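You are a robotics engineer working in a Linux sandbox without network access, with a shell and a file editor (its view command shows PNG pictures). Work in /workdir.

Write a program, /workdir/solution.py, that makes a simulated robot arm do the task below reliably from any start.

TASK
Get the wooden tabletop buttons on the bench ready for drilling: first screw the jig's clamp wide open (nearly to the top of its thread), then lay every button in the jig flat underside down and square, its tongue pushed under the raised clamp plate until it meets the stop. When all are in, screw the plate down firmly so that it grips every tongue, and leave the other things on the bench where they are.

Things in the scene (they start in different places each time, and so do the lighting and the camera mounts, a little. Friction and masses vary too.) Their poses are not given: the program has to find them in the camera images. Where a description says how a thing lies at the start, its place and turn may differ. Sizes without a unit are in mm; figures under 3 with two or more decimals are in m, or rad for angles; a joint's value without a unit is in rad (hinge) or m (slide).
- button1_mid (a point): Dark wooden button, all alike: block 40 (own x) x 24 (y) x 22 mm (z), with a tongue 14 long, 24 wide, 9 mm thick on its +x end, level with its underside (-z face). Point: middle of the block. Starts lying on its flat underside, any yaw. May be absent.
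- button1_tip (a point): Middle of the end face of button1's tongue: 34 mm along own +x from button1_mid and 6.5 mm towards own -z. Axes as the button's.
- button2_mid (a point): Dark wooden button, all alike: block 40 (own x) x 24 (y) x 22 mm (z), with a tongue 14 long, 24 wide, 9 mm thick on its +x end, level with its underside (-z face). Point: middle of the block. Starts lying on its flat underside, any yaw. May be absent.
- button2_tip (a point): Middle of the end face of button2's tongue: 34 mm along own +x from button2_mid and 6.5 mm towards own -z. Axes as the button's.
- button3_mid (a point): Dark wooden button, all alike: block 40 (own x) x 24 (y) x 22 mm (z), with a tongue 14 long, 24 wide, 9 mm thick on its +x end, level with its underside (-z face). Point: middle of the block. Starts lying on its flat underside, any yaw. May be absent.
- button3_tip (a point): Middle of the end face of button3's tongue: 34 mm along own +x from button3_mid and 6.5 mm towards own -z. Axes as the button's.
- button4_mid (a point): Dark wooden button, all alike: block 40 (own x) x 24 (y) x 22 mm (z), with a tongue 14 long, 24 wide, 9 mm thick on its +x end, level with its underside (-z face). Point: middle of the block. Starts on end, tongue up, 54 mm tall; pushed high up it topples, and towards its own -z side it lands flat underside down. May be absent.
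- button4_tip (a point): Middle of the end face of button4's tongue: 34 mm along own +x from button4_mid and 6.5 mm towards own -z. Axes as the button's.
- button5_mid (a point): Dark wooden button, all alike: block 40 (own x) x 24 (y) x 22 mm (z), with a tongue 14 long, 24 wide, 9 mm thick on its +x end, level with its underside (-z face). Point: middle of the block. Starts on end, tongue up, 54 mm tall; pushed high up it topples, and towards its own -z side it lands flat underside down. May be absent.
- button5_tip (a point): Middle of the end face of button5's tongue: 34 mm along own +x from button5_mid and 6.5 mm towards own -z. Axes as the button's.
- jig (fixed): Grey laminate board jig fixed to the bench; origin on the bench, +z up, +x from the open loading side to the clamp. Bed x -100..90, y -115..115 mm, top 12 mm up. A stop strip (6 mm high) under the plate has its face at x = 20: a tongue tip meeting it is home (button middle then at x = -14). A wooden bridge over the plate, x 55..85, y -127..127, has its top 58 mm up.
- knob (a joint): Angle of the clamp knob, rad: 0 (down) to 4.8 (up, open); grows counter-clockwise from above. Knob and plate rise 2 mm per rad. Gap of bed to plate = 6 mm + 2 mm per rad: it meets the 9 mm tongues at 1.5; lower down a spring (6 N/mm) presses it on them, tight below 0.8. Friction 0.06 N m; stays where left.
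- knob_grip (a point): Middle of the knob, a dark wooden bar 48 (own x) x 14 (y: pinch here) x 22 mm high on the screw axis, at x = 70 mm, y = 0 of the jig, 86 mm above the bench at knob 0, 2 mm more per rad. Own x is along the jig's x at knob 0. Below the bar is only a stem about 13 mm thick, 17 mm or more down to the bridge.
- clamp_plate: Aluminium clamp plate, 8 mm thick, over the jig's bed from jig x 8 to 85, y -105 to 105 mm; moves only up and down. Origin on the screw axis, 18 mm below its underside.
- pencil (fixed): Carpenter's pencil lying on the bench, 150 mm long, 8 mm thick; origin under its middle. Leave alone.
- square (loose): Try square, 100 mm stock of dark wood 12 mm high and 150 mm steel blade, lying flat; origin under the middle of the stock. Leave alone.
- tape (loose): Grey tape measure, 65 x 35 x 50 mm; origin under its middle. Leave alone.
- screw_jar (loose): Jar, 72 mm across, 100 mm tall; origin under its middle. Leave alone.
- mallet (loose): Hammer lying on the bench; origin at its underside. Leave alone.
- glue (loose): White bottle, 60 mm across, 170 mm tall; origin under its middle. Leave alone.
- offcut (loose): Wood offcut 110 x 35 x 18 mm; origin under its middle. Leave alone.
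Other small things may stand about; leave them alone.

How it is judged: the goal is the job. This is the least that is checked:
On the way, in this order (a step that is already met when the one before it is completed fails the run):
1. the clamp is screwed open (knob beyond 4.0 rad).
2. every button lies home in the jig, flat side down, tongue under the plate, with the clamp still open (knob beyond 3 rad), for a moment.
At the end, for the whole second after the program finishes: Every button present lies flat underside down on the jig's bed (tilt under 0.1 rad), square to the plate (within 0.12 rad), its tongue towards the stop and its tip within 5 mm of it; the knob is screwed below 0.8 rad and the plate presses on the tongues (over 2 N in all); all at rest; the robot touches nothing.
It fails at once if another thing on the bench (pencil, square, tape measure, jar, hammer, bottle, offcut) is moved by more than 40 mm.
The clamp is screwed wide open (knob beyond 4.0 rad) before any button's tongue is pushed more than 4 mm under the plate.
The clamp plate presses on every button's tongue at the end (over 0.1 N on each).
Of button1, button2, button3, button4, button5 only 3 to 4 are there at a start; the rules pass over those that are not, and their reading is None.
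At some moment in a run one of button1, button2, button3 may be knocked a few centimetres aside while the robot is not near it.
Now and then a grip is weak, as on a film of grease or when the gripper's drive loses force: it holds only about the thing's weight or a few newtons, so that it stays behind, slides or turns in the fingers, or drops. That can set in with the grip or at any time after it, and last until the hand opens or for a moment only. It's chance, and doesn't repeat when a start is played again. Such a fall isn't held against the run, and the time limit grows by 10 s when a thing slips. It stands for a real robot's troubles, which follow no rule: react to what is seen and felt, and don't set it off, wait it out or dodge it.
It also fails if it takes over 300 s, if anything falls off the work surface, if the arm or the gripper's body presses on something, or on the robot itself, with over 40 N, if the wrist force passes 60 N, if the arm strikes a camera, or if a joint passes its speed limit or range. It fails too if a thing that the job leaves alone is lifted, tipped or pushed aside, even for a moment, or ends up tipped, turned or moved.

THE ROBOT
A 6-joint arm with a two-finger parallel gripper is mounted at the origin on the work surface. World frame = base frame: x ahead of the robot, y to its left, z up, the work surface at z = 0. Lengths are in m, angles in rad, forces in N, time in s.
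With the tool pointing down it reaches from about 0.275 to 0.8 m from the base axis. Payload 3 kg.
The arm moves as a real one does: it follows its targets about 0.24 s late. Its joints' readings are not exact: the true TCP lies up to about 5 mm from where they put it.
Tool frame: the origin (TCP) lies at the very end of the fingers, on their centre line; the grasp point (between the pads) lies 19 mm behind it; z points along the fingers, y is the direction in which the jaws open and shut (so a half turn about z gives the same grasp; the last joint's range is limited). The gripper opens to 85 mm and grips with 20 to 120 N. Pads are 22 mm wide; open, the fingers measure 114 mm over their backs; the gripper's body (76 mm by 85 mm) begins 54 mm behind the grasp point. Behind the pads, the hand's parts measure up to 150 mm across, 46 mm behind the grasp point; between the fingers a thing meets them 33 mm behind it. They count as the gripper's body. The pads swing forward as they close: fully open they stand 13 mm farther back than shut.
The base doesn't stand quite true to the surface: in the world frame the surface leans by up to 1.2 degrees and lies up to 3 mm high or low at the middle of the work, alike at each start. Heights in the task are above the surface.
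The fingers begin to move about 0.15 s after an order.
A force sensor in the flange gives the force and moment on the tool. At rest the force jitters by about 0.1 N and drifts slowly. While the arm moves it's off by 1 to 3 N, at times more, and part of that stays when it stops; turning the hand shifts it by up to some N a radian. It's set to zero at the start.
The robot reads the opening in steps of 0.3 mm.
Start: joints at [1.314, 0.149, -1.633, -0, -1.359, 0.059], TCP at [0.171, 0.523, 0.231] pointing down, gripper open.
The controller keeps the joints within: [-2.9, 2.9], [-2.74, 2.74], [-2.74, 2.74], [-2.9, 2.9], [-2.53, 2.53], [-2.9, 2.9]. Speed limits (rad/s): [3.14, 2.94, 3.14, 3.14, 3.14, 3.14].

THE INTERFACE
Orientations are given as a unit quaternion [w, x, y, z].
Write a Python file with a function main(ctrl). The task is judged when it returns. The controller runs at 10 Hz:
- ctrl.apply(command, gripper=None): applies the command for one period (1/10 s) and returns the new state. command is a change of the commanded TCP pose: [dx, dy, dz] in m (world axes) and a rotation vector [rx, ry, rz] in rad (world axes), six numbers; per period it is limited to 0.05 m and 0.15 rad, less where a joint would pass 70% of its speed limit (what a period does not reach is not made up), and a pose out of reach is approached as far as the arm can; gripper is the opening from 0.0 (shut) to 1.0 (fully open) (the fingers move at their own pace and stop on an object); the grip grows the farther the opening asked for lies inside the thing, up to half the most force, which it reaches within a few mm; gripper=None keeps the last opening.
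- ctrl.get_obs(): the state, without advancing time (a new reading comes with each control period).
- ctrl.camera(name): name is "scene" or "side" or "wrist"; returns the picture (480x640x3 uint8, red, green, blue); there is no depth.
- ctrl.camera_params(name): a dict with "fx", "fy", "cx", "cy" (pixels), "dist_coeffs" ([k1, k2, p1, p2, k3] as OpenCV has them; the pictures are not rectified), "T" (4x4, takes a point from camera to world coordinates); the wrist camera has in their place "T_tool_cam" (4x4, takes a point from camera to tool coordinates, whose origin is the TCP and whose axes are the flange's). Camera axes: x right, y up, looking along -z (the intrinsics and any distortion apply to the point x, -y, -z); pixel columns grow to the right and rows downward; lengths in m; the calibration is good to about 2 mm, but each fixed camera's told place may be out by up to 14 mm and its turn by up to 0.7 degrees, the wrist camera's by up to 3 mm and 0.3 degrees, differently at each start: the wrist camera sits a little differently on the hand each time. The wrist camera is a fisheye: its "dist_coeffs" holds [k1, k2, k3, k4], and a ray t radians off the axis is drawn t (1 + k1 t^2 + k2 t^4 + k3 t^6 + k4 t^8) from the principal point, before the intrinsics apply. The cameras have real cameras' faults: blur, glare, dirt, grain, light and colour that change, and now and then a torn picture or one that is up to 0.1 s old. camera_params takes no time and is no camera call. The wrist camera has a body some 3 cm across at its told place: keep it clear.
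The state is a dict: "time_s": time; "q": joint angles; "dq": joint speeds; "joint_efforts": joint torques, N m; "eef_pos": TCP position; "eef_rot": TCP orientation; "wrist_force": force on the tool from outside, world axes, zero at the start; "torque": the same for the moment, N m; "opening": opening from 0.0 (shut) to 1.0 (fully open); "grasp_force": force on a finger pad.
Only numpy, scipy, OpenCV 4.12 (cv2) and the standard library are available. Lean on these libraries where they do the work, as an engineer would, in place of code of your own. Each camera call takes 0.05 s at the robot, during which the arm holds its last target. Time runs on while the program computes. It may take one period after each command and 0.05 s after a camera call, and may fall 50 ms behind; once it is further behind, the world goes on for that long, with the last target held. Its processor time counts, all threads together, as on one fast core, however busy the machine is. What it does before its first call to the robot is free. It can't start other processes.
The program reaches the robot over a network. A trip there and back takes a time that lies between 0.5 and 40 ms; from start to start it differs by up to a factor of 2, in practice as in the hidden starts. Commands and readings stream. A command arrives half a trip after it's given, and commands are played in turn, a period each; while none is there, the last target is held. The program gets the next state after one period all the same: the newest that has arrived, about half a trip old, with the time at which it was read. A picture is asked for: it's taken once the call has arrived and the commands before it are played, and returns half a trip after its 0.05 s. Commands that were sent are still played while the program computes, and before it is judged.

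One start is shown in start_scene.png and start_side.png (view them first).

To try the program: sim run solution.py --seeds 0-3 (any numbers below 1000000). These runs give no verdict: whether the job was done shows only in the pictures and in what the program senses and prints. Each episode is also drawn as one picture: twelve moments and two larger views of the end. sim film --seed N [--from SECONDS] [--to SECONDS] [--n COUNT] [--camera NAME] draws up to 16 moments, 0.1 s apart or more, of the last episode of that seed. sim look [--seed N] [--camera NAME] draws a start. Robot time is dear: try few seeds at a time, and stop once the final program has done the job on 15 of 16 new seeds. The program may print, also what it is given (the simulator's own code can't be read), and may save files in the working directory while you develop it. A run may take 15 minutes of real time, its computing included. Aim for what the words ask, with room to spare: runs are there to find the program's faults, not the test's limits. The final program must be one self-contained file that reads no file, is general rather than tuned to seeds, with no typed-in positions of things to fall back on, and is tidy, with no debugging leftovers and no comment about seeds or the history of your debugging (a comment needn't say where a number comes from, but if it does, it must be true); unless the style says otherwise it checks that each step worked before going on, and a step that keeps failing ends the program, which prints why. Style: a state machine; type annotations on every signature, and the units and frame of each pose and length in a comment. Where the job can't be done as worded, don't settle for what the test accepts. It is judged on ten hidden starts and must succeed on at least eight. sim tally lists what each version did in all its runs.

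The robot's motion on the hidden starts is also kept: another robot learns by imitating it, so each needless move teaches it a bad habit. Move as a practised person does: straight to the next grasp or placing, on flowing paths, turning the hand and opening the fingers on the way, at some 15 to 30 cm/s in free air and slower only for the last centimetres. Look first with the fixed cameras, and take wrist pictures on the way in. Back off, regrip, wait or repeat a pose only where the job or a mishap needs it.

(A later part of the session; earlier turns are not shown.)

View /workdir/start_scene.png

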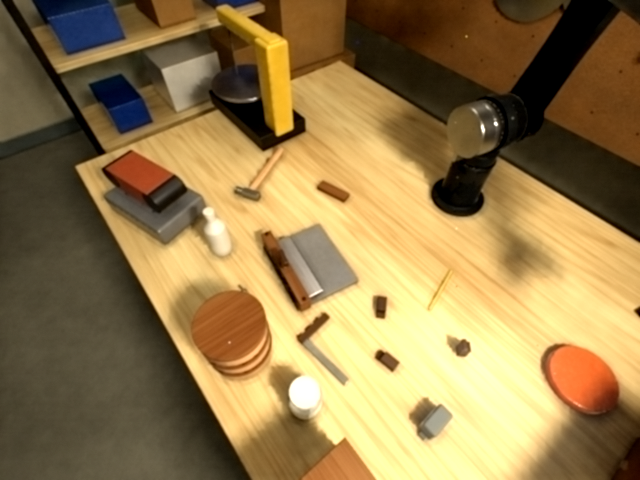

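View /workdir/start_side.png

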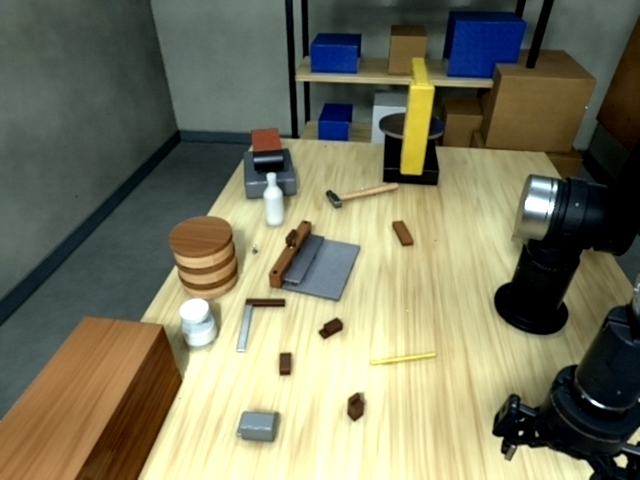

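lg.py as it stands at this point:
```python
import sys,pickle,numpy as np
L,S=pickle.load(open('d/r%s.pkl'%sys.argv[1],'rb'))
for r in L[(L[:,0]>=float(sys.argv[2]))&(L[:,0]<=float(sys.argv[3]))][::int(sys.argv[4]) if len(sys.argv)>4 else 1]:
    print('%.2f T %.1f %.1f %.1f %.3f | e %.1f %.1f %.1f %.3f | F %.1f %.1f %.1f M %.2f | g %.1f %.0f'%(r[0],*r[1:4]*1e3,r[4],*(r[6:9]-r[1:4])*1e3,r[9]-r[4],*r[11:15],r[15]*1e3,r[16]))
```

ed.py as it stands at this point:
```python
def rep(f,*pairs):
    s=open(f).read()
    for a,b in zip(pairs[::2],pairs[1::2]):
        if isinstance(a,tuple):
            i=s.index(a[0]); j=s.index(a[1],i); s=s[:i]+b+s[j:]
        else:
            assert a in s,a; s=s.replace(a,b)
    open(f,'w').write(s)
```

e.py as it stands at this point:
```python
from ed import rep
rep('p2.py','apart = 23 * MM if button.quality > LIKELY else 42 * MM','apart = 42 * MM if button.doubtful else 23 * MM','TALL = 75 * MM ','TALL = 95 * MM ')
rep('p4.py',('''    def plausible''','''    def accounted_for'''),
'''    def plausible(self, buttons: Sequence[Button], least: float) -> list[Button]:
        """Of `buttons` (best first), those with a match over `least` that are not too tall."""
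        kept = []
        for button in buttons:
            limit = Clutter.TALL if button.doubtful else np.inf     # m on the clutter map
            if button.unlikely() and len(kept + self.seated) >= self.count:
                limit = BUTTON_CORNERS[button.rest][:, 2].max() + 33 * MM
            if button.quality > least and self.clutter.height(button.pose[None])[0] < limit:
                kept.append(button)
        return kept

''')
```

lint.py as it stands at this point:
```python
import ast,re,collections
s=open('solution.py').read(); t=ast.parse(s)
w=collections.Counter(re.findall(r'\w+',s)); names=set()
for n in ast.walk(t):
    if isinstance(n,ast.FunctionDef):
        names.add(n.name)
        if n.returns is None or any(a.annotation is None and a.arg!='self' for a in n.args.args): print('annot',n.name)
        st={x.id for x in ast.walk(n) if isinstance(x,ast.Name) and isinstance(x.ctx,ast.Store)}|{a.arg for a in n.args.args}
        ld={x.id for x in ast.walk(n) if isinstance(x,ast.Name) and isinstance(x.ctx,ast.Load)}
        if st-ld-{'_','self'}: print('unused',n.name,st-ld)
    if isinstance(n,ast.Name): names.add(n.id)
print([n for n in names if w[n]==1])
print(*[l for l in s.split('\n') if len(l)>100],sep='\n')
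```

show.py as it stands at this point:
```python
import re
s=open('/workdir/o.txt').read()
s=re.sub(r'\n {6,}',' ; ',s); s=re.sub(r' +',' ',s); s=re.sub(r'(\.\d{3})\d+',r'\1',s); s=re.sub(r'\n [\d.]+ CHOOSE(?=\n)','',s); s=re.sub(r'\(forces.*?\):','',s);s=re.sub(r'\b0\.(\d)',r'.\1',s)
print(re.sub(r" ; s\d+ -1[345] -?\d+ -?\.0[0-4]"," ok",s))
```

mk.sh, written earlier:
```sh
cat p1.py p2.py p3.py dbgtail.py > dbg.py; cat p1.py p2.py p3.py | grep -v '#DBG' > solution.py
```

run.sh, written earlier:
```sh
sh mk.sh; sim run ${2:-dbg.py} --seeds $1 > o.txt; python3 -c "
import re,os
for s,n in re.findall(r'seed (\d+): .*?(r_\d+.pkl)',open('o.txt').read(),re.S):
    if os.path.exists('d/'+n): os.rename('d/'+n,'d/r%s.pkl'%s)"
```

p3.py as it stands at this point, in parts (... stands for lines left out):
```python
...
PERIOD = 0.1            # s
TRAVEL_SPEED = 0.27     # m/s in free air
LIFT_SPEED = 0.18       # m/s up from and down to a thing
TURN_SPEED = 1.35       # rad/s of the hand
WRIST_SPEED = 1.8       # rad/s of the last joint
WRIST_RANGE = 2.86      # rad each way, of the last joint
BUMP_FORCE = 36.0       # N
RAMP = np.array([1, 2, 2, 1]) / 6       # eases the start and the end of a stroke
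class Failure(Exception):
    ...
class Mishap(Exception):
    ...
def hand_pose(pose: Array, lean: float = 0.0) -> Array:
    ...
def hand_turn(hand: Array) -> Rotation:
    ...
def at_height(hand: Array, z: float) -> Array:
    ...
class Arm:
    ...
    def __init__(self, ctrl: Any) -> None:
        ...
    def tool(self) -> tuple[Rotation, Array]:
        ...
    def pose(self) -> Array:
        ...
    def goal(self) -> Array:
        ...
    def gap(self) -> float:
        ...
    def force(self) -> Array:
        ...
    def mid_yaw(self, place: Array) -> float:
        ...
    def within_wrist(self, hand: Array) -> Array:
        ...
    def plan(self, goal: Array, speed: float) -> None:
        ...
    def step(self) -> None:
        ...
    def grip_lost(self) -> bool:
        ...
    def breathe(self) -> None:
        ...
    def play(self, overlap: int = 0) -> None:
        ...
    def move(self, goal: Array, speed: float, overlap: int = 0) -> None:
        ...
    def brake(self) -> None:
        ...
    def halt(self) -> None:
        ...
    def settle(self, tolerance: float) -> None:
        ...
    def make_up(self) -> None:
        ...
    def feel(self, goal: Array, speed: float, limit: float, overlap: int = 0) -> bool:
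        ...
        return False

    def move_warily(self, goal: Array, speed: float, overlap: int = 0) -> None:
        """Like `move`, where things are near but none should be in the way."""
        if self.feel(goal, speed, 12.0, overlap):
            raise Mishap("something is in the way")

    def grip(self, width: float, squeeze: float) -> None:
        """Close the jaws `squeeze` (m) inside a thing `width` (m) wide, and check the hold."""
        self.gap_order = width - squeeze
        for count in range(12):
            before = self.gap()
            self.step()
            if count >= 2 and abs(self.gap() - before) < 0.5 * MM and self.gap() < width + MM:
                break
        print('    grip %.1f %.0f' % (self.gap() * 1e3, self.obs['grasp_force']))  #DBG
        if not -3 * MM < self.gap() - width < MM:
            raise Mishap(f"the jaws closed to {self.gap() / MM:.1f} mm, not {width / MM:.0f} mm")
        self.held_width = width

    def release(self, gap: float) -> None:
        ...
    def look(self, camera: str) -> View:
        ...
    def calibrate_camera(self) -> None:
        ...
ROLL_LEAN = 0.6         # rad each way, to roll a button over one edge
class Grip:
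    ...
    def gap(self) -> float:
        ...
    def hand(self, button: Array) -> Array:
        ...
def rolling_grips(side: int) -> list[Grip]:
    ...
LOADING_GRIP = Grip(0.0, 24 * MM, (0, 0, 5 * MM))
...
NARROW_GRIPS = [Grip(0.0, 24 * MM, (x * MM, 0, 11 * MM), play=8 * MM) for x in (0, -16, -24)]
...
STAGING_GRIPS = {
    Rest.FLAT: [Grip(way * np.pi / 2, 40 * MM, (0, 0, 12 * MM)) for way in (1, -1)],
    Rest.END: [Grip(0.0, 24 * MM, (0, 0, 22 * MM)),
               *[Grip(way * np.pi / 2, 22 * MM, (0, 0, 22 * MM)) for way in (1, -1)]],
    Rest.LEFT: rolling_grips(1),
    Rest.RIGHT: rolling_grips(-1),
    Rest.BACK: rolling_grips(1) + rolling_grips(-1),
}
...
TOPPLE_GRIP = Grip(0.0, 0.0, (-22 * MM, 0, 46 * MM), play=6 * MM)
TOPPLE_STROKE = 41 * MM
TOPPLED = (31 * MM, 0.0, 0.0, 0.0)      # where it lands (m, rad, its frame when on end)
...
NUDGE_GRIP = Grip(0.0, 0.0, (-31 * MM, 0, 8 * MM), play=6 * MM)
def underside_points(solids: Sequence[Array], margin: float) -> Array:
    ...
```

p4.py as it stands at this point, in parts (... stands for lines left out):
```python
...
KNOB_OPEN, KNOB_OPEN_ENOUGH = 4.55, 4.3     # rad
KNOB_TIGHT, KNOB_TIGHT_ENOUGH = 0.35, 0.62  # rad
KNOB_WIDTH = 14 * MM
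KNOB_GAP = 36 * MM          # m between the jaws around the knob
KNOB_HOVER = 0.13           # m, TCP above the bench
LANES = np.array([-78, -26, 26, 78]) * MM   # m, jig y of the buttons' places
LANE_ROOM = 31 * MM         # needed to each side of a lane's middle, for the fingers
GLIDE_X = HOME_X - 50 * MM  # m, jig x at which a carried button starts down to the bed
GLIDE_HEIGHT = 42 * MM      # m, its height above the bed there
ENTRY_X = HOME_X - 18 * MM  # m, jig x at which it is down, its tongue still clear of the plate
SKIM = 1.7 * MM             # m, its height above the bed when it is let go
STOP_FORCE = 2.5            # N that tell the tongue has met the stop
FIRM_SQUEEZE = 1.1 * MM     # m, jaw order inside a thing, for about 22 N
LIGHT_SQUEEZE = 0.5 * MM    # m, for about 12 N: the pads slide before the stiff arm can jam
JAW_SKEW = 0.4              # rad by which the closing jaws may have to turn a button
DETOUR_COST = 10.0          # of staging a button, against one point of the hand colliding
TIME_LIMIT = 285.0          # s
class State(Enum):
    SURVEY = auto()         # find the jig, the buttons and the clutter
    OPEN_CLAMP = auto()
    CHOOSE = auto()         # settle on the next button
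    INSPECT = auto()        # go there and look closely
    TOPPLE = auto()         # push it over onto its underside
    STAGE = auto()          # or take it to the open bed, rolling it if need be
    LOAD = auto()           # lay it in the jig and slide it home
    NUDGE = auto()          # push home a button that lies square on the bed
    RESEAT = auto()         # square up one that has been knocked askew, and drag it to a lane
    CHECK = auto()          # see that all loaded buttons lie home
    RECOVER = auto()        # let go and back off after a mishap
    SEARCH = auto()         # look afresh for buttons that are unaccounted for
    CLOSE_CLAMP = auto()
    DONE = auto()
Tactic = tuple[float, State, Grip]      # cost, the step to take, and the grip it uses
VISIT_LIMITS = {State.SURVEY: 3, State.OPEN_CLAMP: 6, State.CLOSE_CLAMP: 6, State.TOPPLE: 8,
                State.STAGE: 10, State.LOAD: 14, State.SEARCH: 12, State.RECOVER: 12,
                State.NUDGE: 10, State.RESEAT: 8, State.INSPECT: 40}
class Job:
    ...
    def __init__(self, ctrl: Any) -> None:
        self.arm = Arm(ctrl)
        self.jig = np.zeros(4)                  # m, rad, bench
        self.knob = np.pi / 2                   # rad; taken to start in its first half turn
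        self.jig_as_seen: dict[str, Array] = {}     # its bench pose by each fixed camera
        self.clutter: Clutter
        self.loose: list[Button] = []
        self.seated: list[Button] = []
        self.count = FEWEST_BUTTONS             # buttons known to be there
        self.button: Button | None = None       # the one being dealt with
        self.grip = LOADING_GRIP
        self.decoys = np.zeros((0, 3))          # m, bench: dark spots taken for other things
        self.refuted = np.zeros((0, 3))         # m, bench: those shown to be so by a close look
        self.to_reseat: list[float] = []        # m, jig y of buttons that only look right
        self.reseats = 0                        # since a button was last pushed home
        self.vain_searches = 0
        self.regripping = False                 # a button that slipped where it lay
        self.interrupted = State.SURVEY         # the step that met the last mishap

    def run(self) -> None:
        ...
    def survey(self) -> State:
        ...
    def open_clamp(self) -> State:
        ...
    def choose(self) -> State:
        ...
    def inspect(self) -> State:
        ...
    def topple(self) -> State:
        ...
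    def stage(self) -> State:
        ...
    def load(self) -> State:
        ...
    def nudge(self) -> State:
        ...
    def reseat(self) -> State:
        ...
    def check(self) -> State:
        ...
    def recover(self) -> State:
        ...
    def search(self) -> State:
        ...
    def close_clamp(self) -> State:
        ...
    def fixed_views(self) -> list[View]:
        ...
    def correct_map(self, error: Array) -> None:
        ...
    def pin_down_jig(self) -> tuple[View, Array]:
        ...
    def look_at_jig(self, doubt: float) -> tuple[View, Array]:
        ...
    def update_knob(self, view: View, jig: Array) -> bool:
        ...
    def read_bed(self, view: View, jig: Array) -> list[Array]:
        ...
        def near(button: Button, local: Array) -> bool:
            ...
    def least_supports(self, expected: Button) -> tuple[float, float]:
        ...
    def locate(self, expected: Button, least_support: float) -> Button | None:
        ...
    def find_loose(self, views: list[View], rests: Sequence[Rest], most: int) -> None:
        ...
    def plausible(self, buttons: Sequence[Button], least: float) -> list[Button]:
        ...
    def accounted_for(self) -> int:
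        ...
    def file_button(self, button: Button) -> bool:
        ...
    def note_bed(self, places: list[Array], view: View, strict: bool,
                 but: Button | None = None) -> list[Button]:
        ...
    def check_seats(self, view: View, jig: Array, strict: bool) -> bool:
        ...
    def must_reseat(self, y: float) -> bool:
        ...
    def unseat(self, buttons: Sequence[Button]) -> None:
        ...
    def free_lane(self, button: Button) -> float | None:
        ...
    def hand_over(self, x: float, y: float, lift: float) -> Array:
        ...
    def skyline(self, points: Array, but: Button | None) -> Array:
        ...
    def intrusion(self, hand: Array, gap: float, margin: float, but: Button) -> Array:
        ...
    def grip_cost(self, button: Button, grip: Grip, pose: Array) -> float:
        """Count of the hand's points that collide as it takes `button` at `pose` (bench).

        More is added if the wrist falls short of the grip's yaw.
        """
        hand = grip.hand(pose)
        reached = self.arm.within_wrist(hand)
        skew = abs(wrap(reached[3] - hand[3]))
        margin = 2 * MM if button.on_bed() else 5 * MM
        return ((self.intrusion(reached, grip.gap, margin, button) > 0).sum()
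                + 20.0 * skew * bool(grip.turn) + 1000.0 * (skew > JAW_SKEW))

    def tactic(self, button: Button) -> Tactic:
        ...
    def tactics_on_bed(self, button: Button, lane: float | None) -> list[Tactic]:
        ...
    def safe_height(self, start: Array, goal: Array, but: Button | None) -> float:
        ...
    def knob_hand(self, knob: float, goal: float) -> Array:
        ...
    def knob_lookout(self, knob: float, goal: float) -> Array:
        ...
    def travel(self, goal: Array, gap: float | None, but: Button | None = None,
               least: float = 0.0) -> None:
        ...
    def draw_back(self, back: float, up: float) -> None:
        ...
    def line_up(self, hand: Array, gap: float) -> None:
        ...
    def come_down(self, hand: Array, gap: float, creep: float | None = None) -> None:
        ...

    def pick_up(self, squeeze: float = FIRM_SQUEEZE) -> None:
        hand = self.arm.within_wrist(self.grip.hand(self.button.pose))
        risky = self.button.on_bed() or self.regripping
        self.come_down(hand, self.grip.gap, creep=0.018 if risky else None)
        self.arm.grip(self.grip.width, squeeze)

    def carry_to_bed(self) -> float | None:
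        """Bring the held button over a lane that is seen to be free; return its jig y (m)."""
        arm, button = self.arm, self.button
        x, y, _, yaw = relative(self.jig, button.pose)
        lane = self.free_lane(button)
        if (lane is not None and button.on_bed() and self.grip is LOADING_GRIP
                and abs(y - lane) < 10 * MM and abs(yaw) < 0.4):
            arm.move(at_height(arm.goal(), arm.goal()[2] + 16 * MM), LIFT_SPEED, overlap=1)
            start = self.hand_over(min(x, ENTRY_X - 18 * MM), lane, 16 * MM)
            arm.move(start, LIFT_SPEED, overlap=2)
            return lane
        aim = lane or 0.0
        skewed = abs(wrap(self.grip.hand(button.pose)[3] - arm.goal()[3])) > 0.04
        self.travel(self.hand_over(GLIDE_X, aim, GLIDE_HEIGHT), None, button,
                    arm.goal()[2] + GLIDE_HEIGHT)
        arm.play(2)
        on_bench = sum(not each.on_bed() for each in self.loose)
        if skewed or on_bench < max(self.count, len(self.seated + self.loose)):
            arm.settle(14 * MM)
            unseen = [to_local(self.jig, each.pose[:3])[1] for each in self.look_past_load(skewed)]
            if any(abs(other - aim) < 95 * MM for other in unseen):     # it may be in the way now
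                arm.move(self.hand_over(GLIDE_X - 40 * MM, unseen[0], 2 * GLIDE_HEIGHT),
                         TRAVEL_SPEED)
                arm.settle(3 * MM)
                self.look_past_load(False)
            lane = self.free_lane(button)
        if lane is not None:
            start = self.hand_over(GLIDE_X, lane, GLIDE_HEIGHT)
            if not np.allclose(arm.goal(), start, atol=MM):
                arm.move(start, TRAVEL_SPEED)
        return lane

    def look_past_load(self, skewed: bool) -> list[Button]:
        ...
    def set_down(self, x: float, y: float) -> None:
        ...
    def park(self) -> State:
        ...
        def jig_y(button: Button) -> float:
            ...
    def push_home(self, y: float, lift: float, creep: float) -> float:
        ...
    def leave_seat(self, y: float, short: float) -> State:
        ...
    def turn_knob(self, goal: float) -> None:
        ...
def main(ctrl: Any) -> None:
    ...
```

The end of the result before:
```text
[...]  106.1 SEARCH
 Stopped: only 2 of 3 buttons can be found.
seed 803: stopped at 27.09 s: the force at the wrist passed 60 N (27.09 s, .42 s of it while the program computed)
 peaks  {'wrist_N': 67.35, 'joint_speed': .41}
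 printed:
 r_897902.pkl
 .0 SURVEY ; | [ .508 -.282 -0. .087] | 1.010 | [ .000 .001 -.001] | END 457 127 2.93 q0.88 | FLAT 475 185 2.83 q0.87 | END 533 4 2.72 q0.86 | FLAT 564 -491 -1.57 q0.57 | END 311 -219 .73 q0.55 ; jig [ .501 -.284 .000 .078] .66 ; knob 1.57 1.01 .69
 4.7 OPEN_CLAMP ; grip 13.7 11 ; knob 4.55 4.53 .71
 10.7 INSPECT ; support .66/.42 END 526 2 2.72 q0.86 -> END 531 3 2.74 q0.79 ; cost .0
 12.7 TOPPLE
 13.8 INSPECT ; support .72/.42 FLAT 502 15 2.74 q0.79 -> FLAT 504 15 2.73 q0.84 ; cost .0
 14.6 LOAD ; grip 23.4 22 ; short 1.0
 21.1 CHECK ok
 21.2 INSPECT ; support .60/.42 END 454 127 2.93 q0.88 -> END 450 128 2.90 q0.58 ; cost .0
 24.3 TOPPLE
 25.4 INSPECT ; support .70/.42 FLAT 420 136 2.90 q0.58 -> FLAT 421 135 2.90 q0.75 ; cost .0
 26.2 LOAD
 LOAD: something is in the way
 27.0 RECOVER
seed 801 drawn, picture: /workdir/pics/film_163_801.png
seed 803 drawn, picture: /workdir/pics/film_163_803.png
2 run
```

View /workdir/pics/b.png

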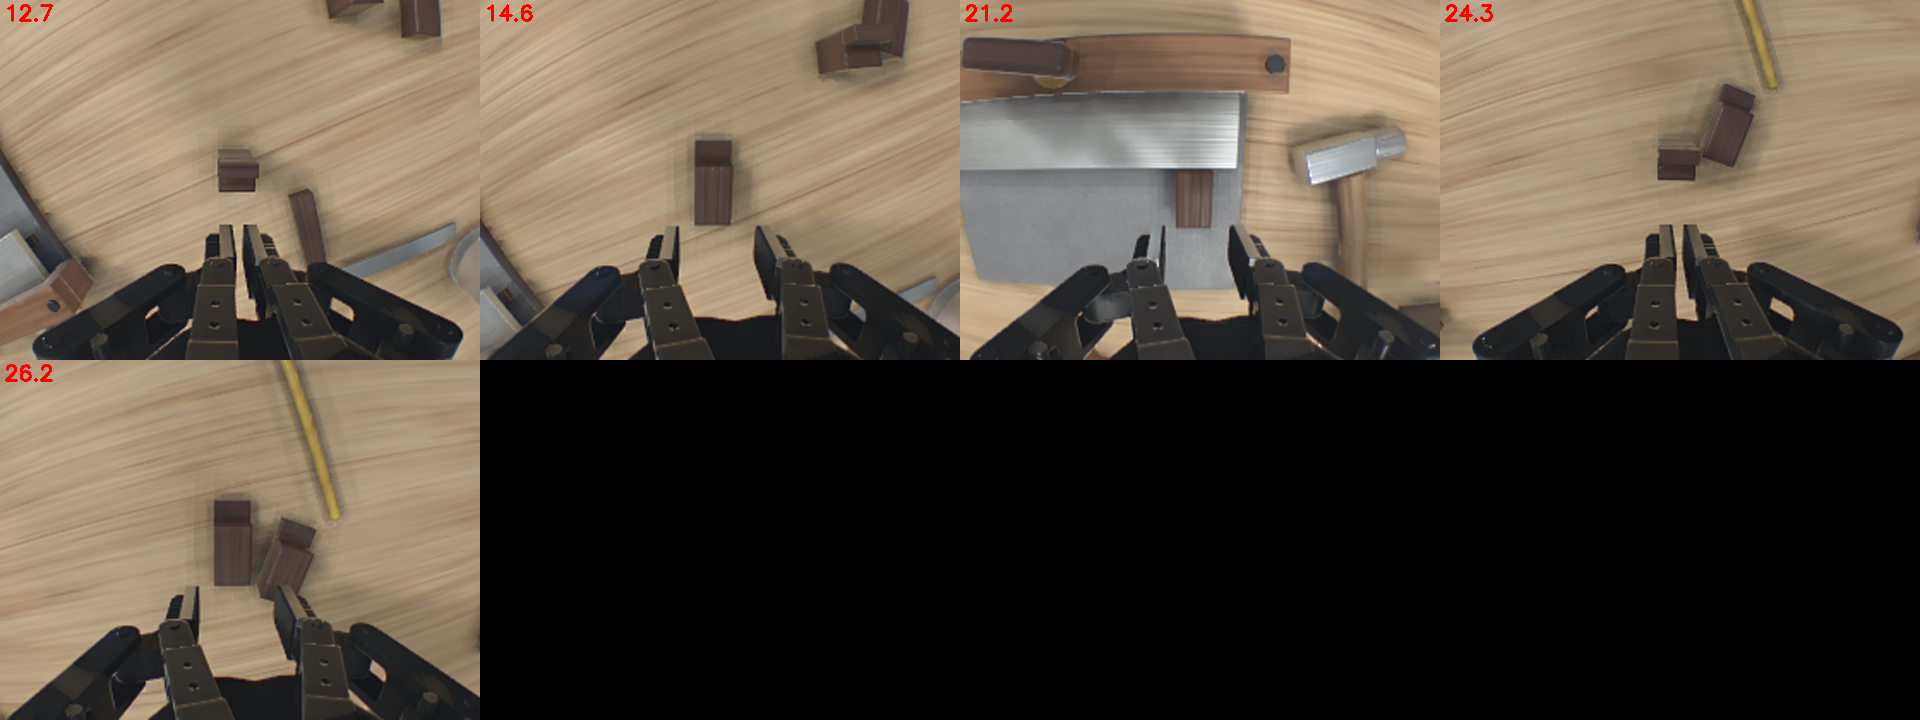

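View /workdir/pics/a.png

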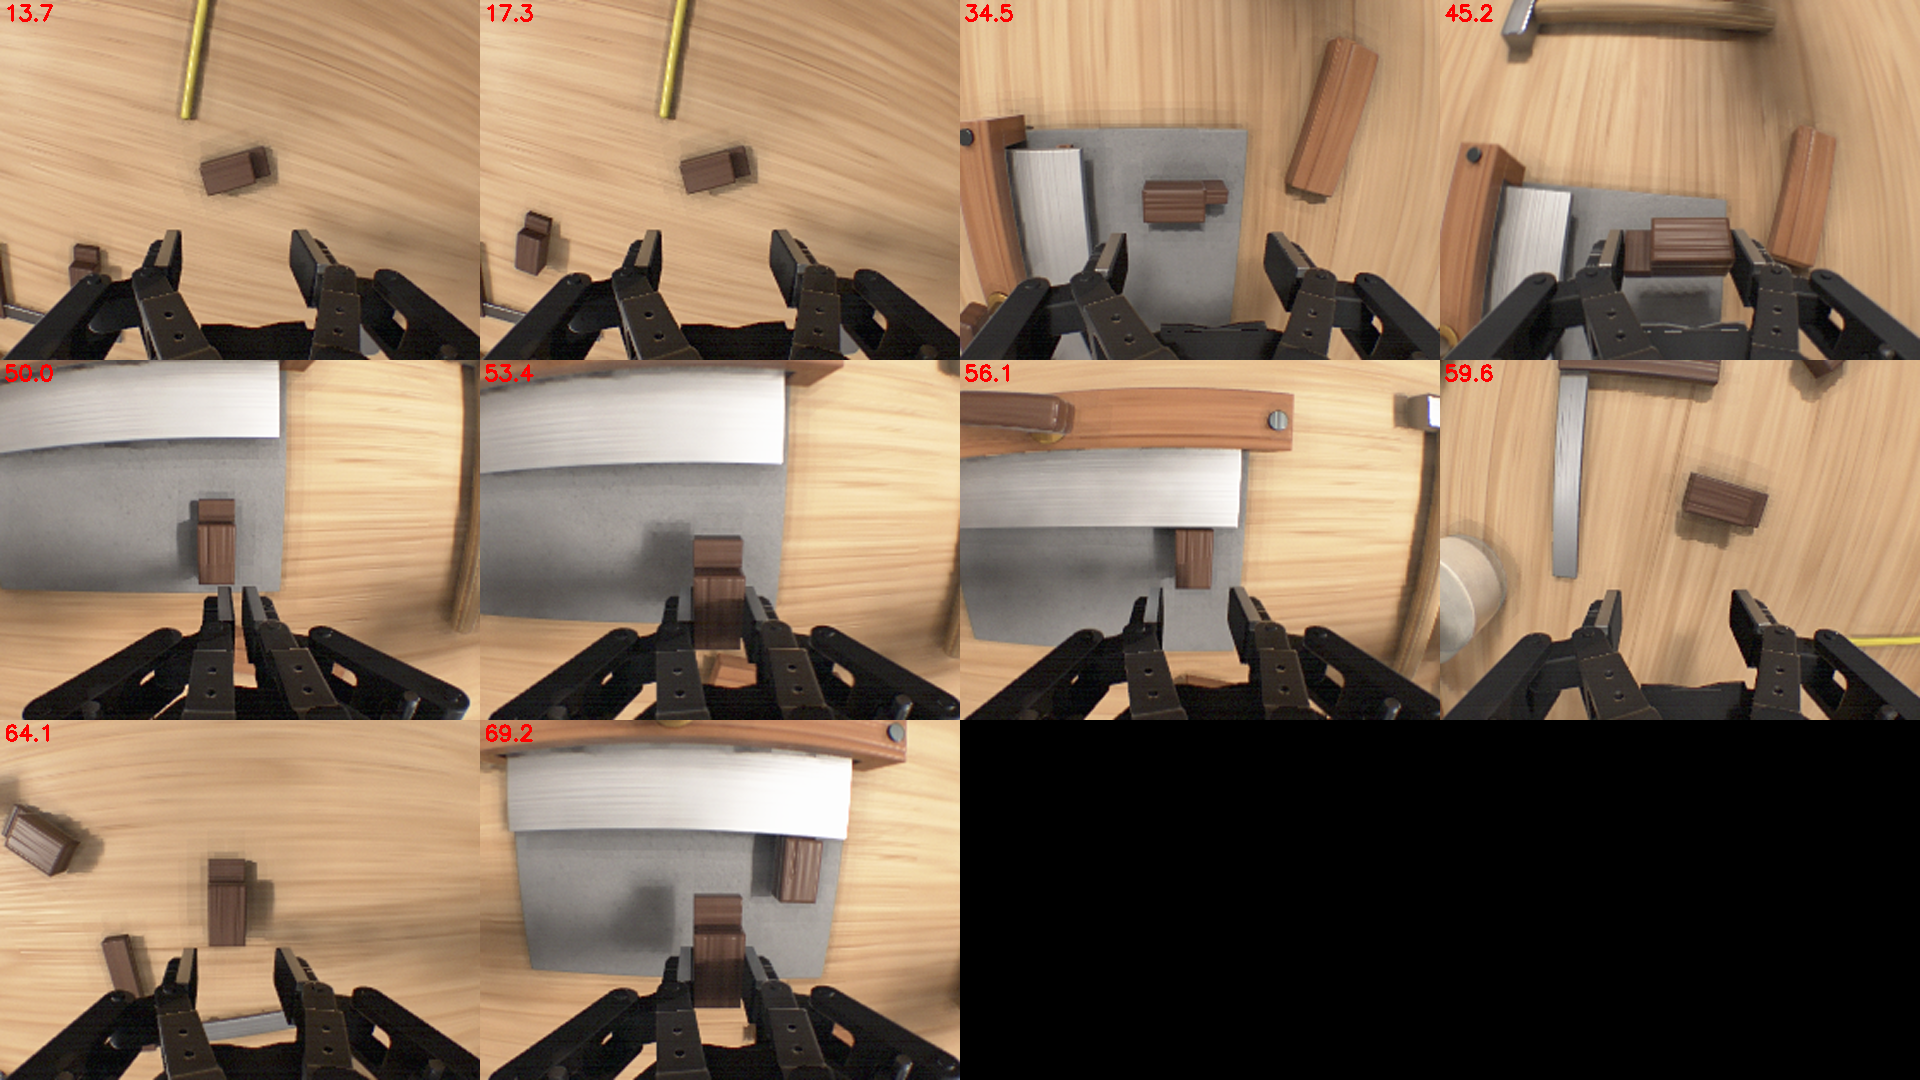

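```bash
cd /workdir && python3 lg.py 801a 14.5 15.8 1; sed -n '/    def choose/,/    def topple/p;/    def locate/,/    def plausible/p' p4.py; sed -n '/^def find_again/,/^def lies_home/p' p2.py; cp solution.py v800.py
```

```text
14.56 T 446.3 246.5 18.7 3.428 | e 2.1 1.6 33.7 -0.000 | F 0.6 0.0 0.5 M 0.04 | g 56.1 0
14.66 T 446.3 246.5 13.3 3.428 | e 1.1 1.1 24.2 -0.000 | F 1.3 -0.1 0.9 M 0.05 | g 56.1 0
14.76 T 446.3 246.5 11.3 3.428 | e 0.4 0.7 14.6 -0.000 | F 0.8 0.9 0.6 M 0.03 | g 56.1 0
14.86 T 446.3 246.5 10.6 3.428 | e 0.0 0.5 7.9 -0.000 | F 2.2 -0.5 0.6 M 0.04 | g 56.1 0
14.96 T 446.3 246.5 10.6 3.428 | e -0.0 0.6 4.1 -0.000 | F 1.6 -0.0 0.1 M 0.04 | g 56.1 0
15.06 T 446.3 246.5 10.6 3.428 | e 0.1 0.6 2.3 -0.000 | F 1.6 -0.6 0.4 M 0.06 | g 56.1 0
15.16 T 446.3 246.5 10.6 3.428 | e 0.1 0.6 1.5 -0.000 | F 1.7 -0.5 0.4 M 0.06 | g 56.1 0
15.26 T 446.3 246.5 10.6 3.428 | e 0.0 0.6 1.0 -0.000 | F 1.6 -0.6 0.2 M 0.05 | g 51.3 0
15.36 T 446.3 246.5 10.6 3.428 | e 0.2 0.7 1.2 0.000 | F -5.0 -3.2 39.9 M 0.32 | g 40.4 55
15.46 T 446.4 247.0 11.5 3.428 | e 0.1 0.2 0.4 0.000 | F -5.6 -3.4 40.9 M 0.28 | g 40.1 55
15.56 T 446.5 247.2 11.9 3.428 | e -0.2 -0.1 -0.4 -0.000 | F 0.2 -1.4 -0.9 M 0.07 | g 44.9 0
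15.66 T 446.5 247.2 11.9 3.428 | e -0.2 -0.1 -0.4 -0.000 | F 1.9 -0.8 0.3 M 0.08 | g 50.3 0
15.76 T 446.5 247.2 14.7 3.428 | e -0.2 -0.1 -3.1 -0.000 | F 1.9 -0.8 0.0 M 0.08 | g 50.3 0
    def choose(self) -> State:
        missing = len(self.loose + self.seated) < self.count
        if missing and (self.vain_searches < 2 or not self.loose):
            return State.SEARCH
        if self.loose:
            self.button = min(self.loose, key=lambda each: (
                not each.on_bed(), self.tactic(each)[0] // DETOUR_COST, each.distance(self.jig)))
            return State.INSPECT
        views = self.fixed_views() if self.count < MOST_BUTTONS else []
        self.travel(at_height(self.knob_hand(self.knob, KNOB_TIGHT), KNOB_HOVER), KNOB_GAP)
        self.find_loose(views, UPRIGHT, 2)
        if not self.loose:
            return State.CLOSE_CLAMP
        self.arm.brake()
        return State.CHOOSE

    def inspect(self) -> State:
        expected = self.button
        _, _, grip = self.tactic(expected)
        yaw = self.arm.within_wrist(grip.hand(expected.pose))[3]
        back, up = (30 * MM, 78 * MM) if expected.rest is Rest.END else (16 * MM, 58 * MM)
        hover = hand_pose(compose(np.r_[expected.pose[:3], yaw], [-back, 0, up, 0]))
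        hover[2] += np.clip(self.intrusion(hover, grip.gap, 12 * MM, expected).max(), 0, 60 * MM)
        self.travel(self.arm.within_wrist(hover), grip.gap, expected)
        self.arm.settle(3 * MM)
        first, second = self.least_supports(expected)
        found = self.locate(expected, first)
        if found is None:       # look past glare or dirt from a little farther back
            self.draw_back(25 * MM, 25 * MM)
            self.arm.settle(3 * MM)
            found = self.locate(expected, second)
        print('   ', expected, '->', found)  #DBG
        self.loose.remove(expected)
        if found is None and expected.doubtful:
            if not expected.rough:      # one from the survey is left for a later search to judge
                self.refuted = np.vstack([self.refuted, expected.pose[:3]])
            return State.CHOOSE
        if found is None:
            return State.SEARCH
        if expected.doubtful and expected.rough:
            self.clutter.erase(expected)
        if found.resembles(expected) and expected.rough:
            self.correct_map(found.pose - expected.pose)
        self.button = found
        seated = self.file_button(found)
        if expected.doubtful:
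            self.count = max(self.count, self.accounted_for())
        if seated:
            return State.CHOOSE
        _, action, self.grip = self.tactic(found)
        print('    cost', _)  #DBG
        return action if found.distance(expected.pose) < 30 * MM else State.INSPECT

    def topple(self) -> State:
    def locate(self, expected: Button, least_support: float) -> Button | None:
        """A close look at a button; the fixed cameras help if it does not lie as expected."""
        view = self.arm.look("wrist")
        if expected.on_bed() and expected.rest is Rest.FLAT:
            jig, _ = fit_jig(view, self.jig, self.knob, [4 * MM, 4 * MM, 4 * MM, 0.01])
            places = self.read_bed(view, jig)
            places.sort(key=lambda local: expected.distance(compose(self.jig, local)))
            if places and expected.distance(compose(self.jig, places[0])) < 22 * MM:
                self.note_bed(places[1:], view, strict=False, but=expected)
                return Button(Rest.FLAT, compose(self.jig, places[0]))
        others = [each for each in self.loose + self.seated if each is not expected]
        rests = UPRIGHT if expected.rest in UPRIGHT else list(Rest)
        if not self.regripping:
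            found = find_again([view], self.jig, others, rests, expected, True, least_support)
            if found is not None and found.resembles(expected):
                return found
            print('    surprise', found)  #DBG
        return find_again([view, *self.fixed_views()], self.jig, others, list(Rest), expected,
                          False, least_support)

    def find_loose(self, views: list[View], rests: Sequence[Rest], most: int) -> None:
        """Renew the list of buttons still to load from the `most` clearest spots per view."""
        decoys = self.refuted if self.vain_searches > 1 else np.vstack([self.refuted, self.decoys])
        found = find_buttons(views, self.jig, self.seated, decoys, rests, most, self.arm.breathe)
        print('   ', *found[:4], sep=' | ')  #DBG
        found = self.plausible(found, np.interp(self.vain_searches, [0, 3], [LIKELY, POSSIBLE]))
        unvisited = [each for each in self.loose if each.rough and each.doubtful
                     and all(other.distance(each.pose) > 45 * MM for other in found)]
        self.loose = (found + unvisited)[:MOST_BUTTONS - len(self.seated)]

    def plausible(self, buttons: Sequence[Button], least: float) -> list[Button]:
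def find_again(views: Sequence[View], jig: Array, known: Sequence[Button], rests: Sequence[Rest],
               expected: Button, trust: bool, least_support: float) -> Button | None:
    """The button that the first view shows nearest to the `expected` one, if there is any.

    If only its edges show it, their mean strength must be over `least_support`.
    """
    near = to_bench(expected.pose, [5 * MM, 0, 16 * MM])
    area = np.repeat(near[:2], 2) + 0.13 * np.array([-1, 1, -1, 1])
    leads, *others = [open_spots(view, area, jig, known) for view in views]
    leads = sorted(leads, key=lambda spot: np.linalg.norm(spot - near))[:3]
    for lead in [*leads, near]:     # glare can hide the spot and yet leave the outline
        spots = [lead, *[nearest_spot(each, lead, 25 * MM) for each in others]]
        button = identify([sight(view, spot, floor_under(lead, jig), rests)
                           for view, spot in zip(views, spots) if spot is not None],
                          expected, trust)
        if button.quality < 0.55 or any(each.distance(button.pose) < 18 * MM for each in known):
            continue
        support = refine(views[0], button)
        needed = 0.42
        if expected.unlikely() or not button.resembles(expected):
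            # The end of a longer thing can pass for a button, but part of its outline is missing.
            long = not button.on_bed() and patch_length(views[0], lead) > 75 * MM
            needed = max(1.18 - button.quality, 0.6 if long else 0.47)
        print('    support %.2f/%.2f' % (support, needed), end='')  #DBG
        if support > needed:
            return button
    # A glossy top may be no darker than the bench, so last of all go by the edges alone.
    pose, _ = fit_outline(views[0], BUTTON[expected.rest], expected.pose,
                          [14 * MM, 14 * MM, 0, 0.3], 1.5 * MM)
    button = Button(expected.rest, pose)
    support = refine(views[0], button)
    print('    direct %.2f' % support, end='')  #DBG
    return button if support > least_support else None


def lies_home(pose: Array) -> bool:
```

```bash
cd /workdir && cat > e.py <<'E'
from ed import rep
rep('p2.py',
'''        if support > needed:
            return button
    # A glossy top may be no darker than the bench, so last of all go by the edges alone.
''','''        if support > needed:
            best, least_support = button, support + 0.03
            break
    if best is not None and best.resembles(expected):
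        return best
    # Gloss or shadow can spoil the silhouette, so try the expected pose on the edges alone.
''','''    for lead in [*leads, near]: ''','''    best = None
    for lead in [*leads, near]: ''',
'''    return button if support > least_support else None
''','''    return button if support > least_support else best


def find_overlooked(view: View, jig: Array, known: Sequence[Button]) -> Button | None:
    """A button that a wrist picture shows clearly, too far from the `known` to be one of them."""
    spots = open_spots(view, np.repeat(view.eye[:2], 2) + 0.2 * np.array([-1, 1, -1, 1]), jig, known)
    for spot in [each for each in spots if all(other.distance(each) > 70 * MM for other in known)][:3]:
        if floor_under(spot, jig) == 0 and patch_length(view, spot) < 75 * MM:
            button = identify([sight(view, spot, 0.0, UPRIGHT)])
            print('    o%.2f' % button.quality, end='')  #DBG
            if button.quality > 0.6 and refine(view, button) > max(0.55, 1.25 - button.quality):
                return replace(button, quality=LIKELY, doubtful=True)
    return None
''')
rep('p3.py','''    def grip(self, width: float, squeeze: float) -> None:
        """Close the jaws `squeeze` (m) inside a thing `width` (m) wide, and check the hold."""
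''','''    def grip(self, width: float, squeeze: float, gently: bool = False) -> None:
        """Close the jaws `squeeze` (m) inside a thing `width` (m) wide, and check the hold."""
        while gently and self.gap_order > width + 2 * MM:
            self.gap_order = min(self.gap_order - 2 * MM, width + 7 * MM)
            self.step()
''')
rep('p4.py','20.0 * skew * bool','40.0 * skew * bool',
('''        hand = self.arm.within_wrist(self.grip.hand(self.button.pose))
        risky''','''    def carry_to_bed'''),
'''        square = self.grip.hand(self.button.pose)
        hand = self.arm.within_wrist(square)
        risky = (self.button.on_bed() or self.regripping or self.neighbour_astray
                 or (self.intrusion(hand, self.grip.gap, 2 * MM, self.button) > 0).any())
        self.come_down(hand, self.grip.gap, creep=0.018 if risky else None)
        self.arm.grip(self.grip.width, squeeze, gently=abs(wrap(square[3] - hand[3])) > 0.1)

''',
'''        self.interrupted = State.SURVEY ''','''        self.neighbour_astray = False           # one near it was not seen at the last close look
        self.interrupted = State.SURVEY ''',
'''        missing = len(self.loose + self.seated) < self.count
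''','''        if self.accounted_for() >= self.count:      # a search's long shots are needed no more
            self.loose = [each for each in self.loose if each.rough or not each.unlikely()]
        missing = len(self.loose + self.seated) < self.count
''',
'''        found = self.locate(expected, first)
''','''        view = self.arm.look("wrist")
        found = self.locate(view, expected, first)
''','''            found = self.locate(expected, second)
''','''            view = self.arm.look("wrist")
            found = self.locate(view, expected, second)
''',
'''        if expected.doubtful and expected.rough:
''','''        if expected.doubtful:
''',
'''        _, action, self.grip = self.tactic(found)
''','''        if not found.on_bed():
            self.look_around(view)
        _, action, self.grip = self.tactic(found)
''',
'def locate(self, expected','def locate(self, view: View, expected',
'''as expected."""
        view = self.arm.look("wrist")
''','''as expected."""
''',
'''    def find_loose''','''    def look_around(self, view: View) -> None:
        """Place the chosen button's neighbours afresh, and list one that the survey has missed."""
        self.neighbour_astray = False
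        for other in self.loose:
            if (other is not self.button and not other.on_bed() and not other.unlikely()
                    and other.distance(self.button.pose) < 0.12):
                known = [each for each in self.loose + self.seated if each is not other]
                seen = find_again([view], self.jig, known, [other.rest], other, True, 0.5)
                print('    nb', other, '->', seen)  #DBG
                if seen is None or seen.distance(other.pose) > 65 * MM:
                    self.neighbour_astray = True
                elif not seen.resembles(other):
                    other.pose, other.rough = seen.pose, False
        sure = [each for each in self.loose + self.seated if not each.unlikely()]
        if len(sure) < MOST_BUTTONS:
            new = find_overlooked(view, self.jig, self.loose + self.seated)
            print('    new', new)  #DBG
            if new is not None:
                self.loose.sort(key=Button.unlikely)
                self.loose = [new, *self.loose][:MOST_BUTTONS - len(self.seated)]

    def find_loose''',
'''        found = self.plausible(found, np.interp(self.vain_searches, [0, 3], [LIKELY, POSSIBLE]))
''','''        found = self.plausible(found, POSSIBLE if self.vain_searches else LIKELY)
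''')
E
python3 e.py; sh mk.sh; python3 lint.py; sh run.sh 801,803; python3 show.py
```

```text
unused find_buttons {'match'}
['nudge', 'main', 'open_clamp', 'reseat', 'recover', 'inspect', 'stage', 'choose', 'close_clamp', 'property', 'set', 'topple', 'getattr']
    spots = open_spots(view, np.repeat(view.eye[:2], 2) + 0.2 * np.array([-1, 1, -1, 1]), jig, known)
    for spot in [each for each in spots if all(other.distance(each) > 70 * MM for other in known)][:3]:
seed 801: ran (111.82 s, 7.27 s of it while the program computed)
 peaks  {'wrist_N': 40.87, 'joint_speed': .5}
 printed:
 r_915490.pkl
 .0 SURVEY ; | [ .406 -.204 -0. -.037] | .738 | [.000 .002 .001] | FLAT 457 250 2.09 q0.83 | FLAT 595 150 -2.93 q0.78 | FLAT 544 440 .00 q0.65 | FLAT 617 43 .00 q0.53 | FLAT 518 -10 1.15 q0.52 ; jig [ .396 -.207 .000 -.038 ] .7 ; knob 1.57 .7 .71
 4.3 OPEN_CLAMP ; grip 13.7 11 ; knob 4.55 4.53 .7
 11.0 INSPECT ; support .71/.42 FLAT 584 147 -2.93 q0.78 -> FLAT 585 144 -2.97 q0.71 ; new None ; cost .0
 13.5 LOAD ; grip 24.1 52 ; inhand [-.000 .000 -0. .111] .75 ; short -.4
 23.3 CHECK ; s67 -15 -78 -.10 ; s68 -15 -78 -.10
 A loaded button is not seen to lie home.
 23.7 INSPECT ; s71 -15 -78 -.10 ; FLAT 378 -285 -.13 q0.00 -> FLAT 378 -285 -.13 q0.00 ; cost 1.0
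 24.4 RESEAT ; grip 23.6 8
 28.3 INSPECT ; s69 -19 -75 .02 ; FLAT 371 -285 -.04 q0.00 -> FLAT 374 -282 -.02 q0.00 ; cost .0
 29.2 NUDGE ; short .1
 33.0 CHECK ok
 33.1 INSPECT ; support .70/.42 FLAT 448 244 2.09 q0.83 -> FLAT 446 246 2.12 q0.77 ; new None ; cost 21.674
 37.0 STAGE
 STAGE: the hand met something
 39.0 RECOVER
 39.3 INSPECT ; support .60/.47 direct .71 FLAT 446 246 2.12 q0.77 -> FLAT 446 247 2.10 q0.00 ; new None ; cost 20.724
 41.0 STAGE
 STAGE: the hand met something
 43.8 RECOVER
 45.3 SEARCH ; | FLAT 446 249 2.09 q0.87 | BACK 532 435 .21 q0.70 | FLAT 356 -596 3.04 q0.26 | FLAT 762 197 -1.57 q0.25
 46.0 INSPECT ; support .71/.42 FLAT 446 249 2.09 q0.87 -> FLAT 445 247 2.09 q0.74 ; new None ; cost 20.274
 48.2 STAGE
 STAGE: the hand met something
 50.2 RECOVER
 50.5 INSPECT ; support .74/.42 FLAT 445 247 2.09 q0.74 -> FLAT 446 247 1.85 q0.72 ; new None ; cost 10.788
 52.3 STAGE ; grip 39.3 18 ; s73 -35 -108 .14
 60.3 INSPECT ; s72 -65 -26 -.00 ; s70 -35 -110 .18 ; s70 -35 -110 .18 ; s72 -65 -26 -.00 ; s23 -86 112 1.82 ; FLAT 331 -231 -.04 q0.72 -> FLAT 330 -231 -.04 q0.00 ; cost .0
 62.3 NUDGE ; short -.0
 67.4 CHECK ok ; s66 -34 -110 .17 ok ; s66 -34 -110 .17 ok ; s69 -34 -110 .17
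 A loaded button is not seen to lie home.
 67.9 INSPECT ; s73 -35 -110 .17 ok ; FLAT 358 -316 .13 q0.00 -> FLAT 357 -316 .13 q0.00 ; cost .0
 69.2 LOAD ; grip 23.4 23 ok ok ; short -.7
 75.6 CHECK ok ok
 75.6 INSPECT ; support .43/.59 direct .37 surprise None ; support .43/.59 direct .37 direct .35 surprise None ; direct .35 FLAT 533 435 .00 q0.65 -> None
 81.4 SEARCH ; | FLAT 547 451 -2.93 q0.50 | FLAT 435 87 .94 q0.34 | END 741 -54 1.47 q0.29 | FLAT 784 54 -1.99 q0.26
 81.7 SEARCH ; | BACK 532 435 .21 q0.68 | FLAT 509 -15 .94 q0.64 | FLAT 606 41 .00 q0.49 | RIGHT 773 32 -1.88 q0.38 ok ok
 87.5 INSPECT ; support .60/.60 support .60/.60 direct .44 surprise None ; support .59/.60 support .49/.60 support .60/.60 direct .44 support .52/.55 support .55/.60 support .66/.53 direct .52 surprise FLAT 511 -14 4.08 q0.65 ; support .66/.47 direct .52 FLAT 509 -15 .94 q0.64 -> FLAT 511 -14 -2.20 q0.77 ; new None ; cost .0
 91.9 LOAD ; grip 23.4 22 ok ok ; short -.5
 102.0 CHECK ok ok ok
 102.0 CHOOSE ; | FLAT 532 436 .10 q0.65 | FLAT 368 -75 -.21 q0.29 | END 366 34 .00 q0.27 | FLAT 762 197 -1.57 q0.26
 103.3 CLOSE_CLAMP ; grip 13.7 11 ; knob .37 .39 .72 ok ok ok
 Done: all buttons lie home and the clamp is tight.
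seed 803: ran (64.58 s, 1.68 s of it while the program computed)
 peaks  {'wrist_N': 25.87, 'joint_speed': .54}
 printed:
 r_897902.pkl
 .0 SURVEY ; | [ .508 -.282 -0. .087] | 1.010 | [ .000 .001 -.001] | END 457 127 2.93 q0.88 | FLAT 475 185 2.83 q0.87 | END 533 4 2.72 q0.86 | FLAT 564 -491 -1.57 q0.57 | END 311 -219 .73 q0.55 ; jig [ .501 -.284 .000 .078] .66 ; knob 1.57 1.01 .69
 4.7 OPEN_CLAMP ; grip 13.7 11 ; knob 4.55 4.53 .71
 10.7 INSPECT ; support .65/.42 END 526 2 2.72 q0.86 -> END 531 3 2.73 q0.78 ; o0.55 new None ; cost .0
 12.8 TOPPLE
 13.9 INSPECT ; support .71/.42 FLAT 503 15 2.73 q0.78 -> FLAT 503 15 2.73 q0.84 ; new None ; cost .0
 14.8 LOAD ; grip 23.4 22 ; short .3
 21.5 CHECK ok
 21.5 INSPECT ; support .59/.42 END 454 127 2.93 q0.88 -> END 450 129 2.92 q0.59 ; support .59/.60 direct .28 nb FLAT 468 186 2.83 q0.87 -> None ; new None ; cost .0
 24.7 TOPPLE
 25.9 INSPECT ; support .70/.42 FLAT 419 136 2.92 q0.59 -> FLAT 420 135 2.90 q0.76 ; support .62/.62 direct .25 nb FLAT 468 186 2.83 q0.87 -> FLAT 442 167 2.59 q0.56 ; new None ; cost 12.338
 26.7 STAGE ; grip 39.3 18 ok
 37.6 INSPECT ok ; s66 -64 -26 -.00 ; FLAT 440 -315 .08 q0.76 -> FLAT 440 -315 .08 q0.00 ; cost .0
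 39.5 NUDGE ; short -.2
 44.5 CHECK ok ok
 44.5 INSPECT ; support .71/.42 FLAT 442 167 2.59 q0.87 -> FLAT 442 169 2.60 q0.83 ; o0.56 new None ; cost .0
 47.4 LOAD ; grip 23.4 22 ok ok ; short -.7
 54.7 CHECK ok ok ok
 54.8 CHOOSE ; | FLAT 152 405 -1.68 q0.36 | END 699 246 -1.05 q0.35 | FLAT 151 320 -1.88 q0.30 | FLAT 384 -519 -.10 q0.29
 56.1 CLOSE_CLAMP ; grip 13.7 11 ; knob .37 .35 .68 ok ok ok
 Done: all buttons lie home and the clamp is tight.
seed 801 drawn, picture: /workdir/pics/film_165_801.png
seed 803 drawn, picture: /workdir/pics/film_165_803.png
2 run
```

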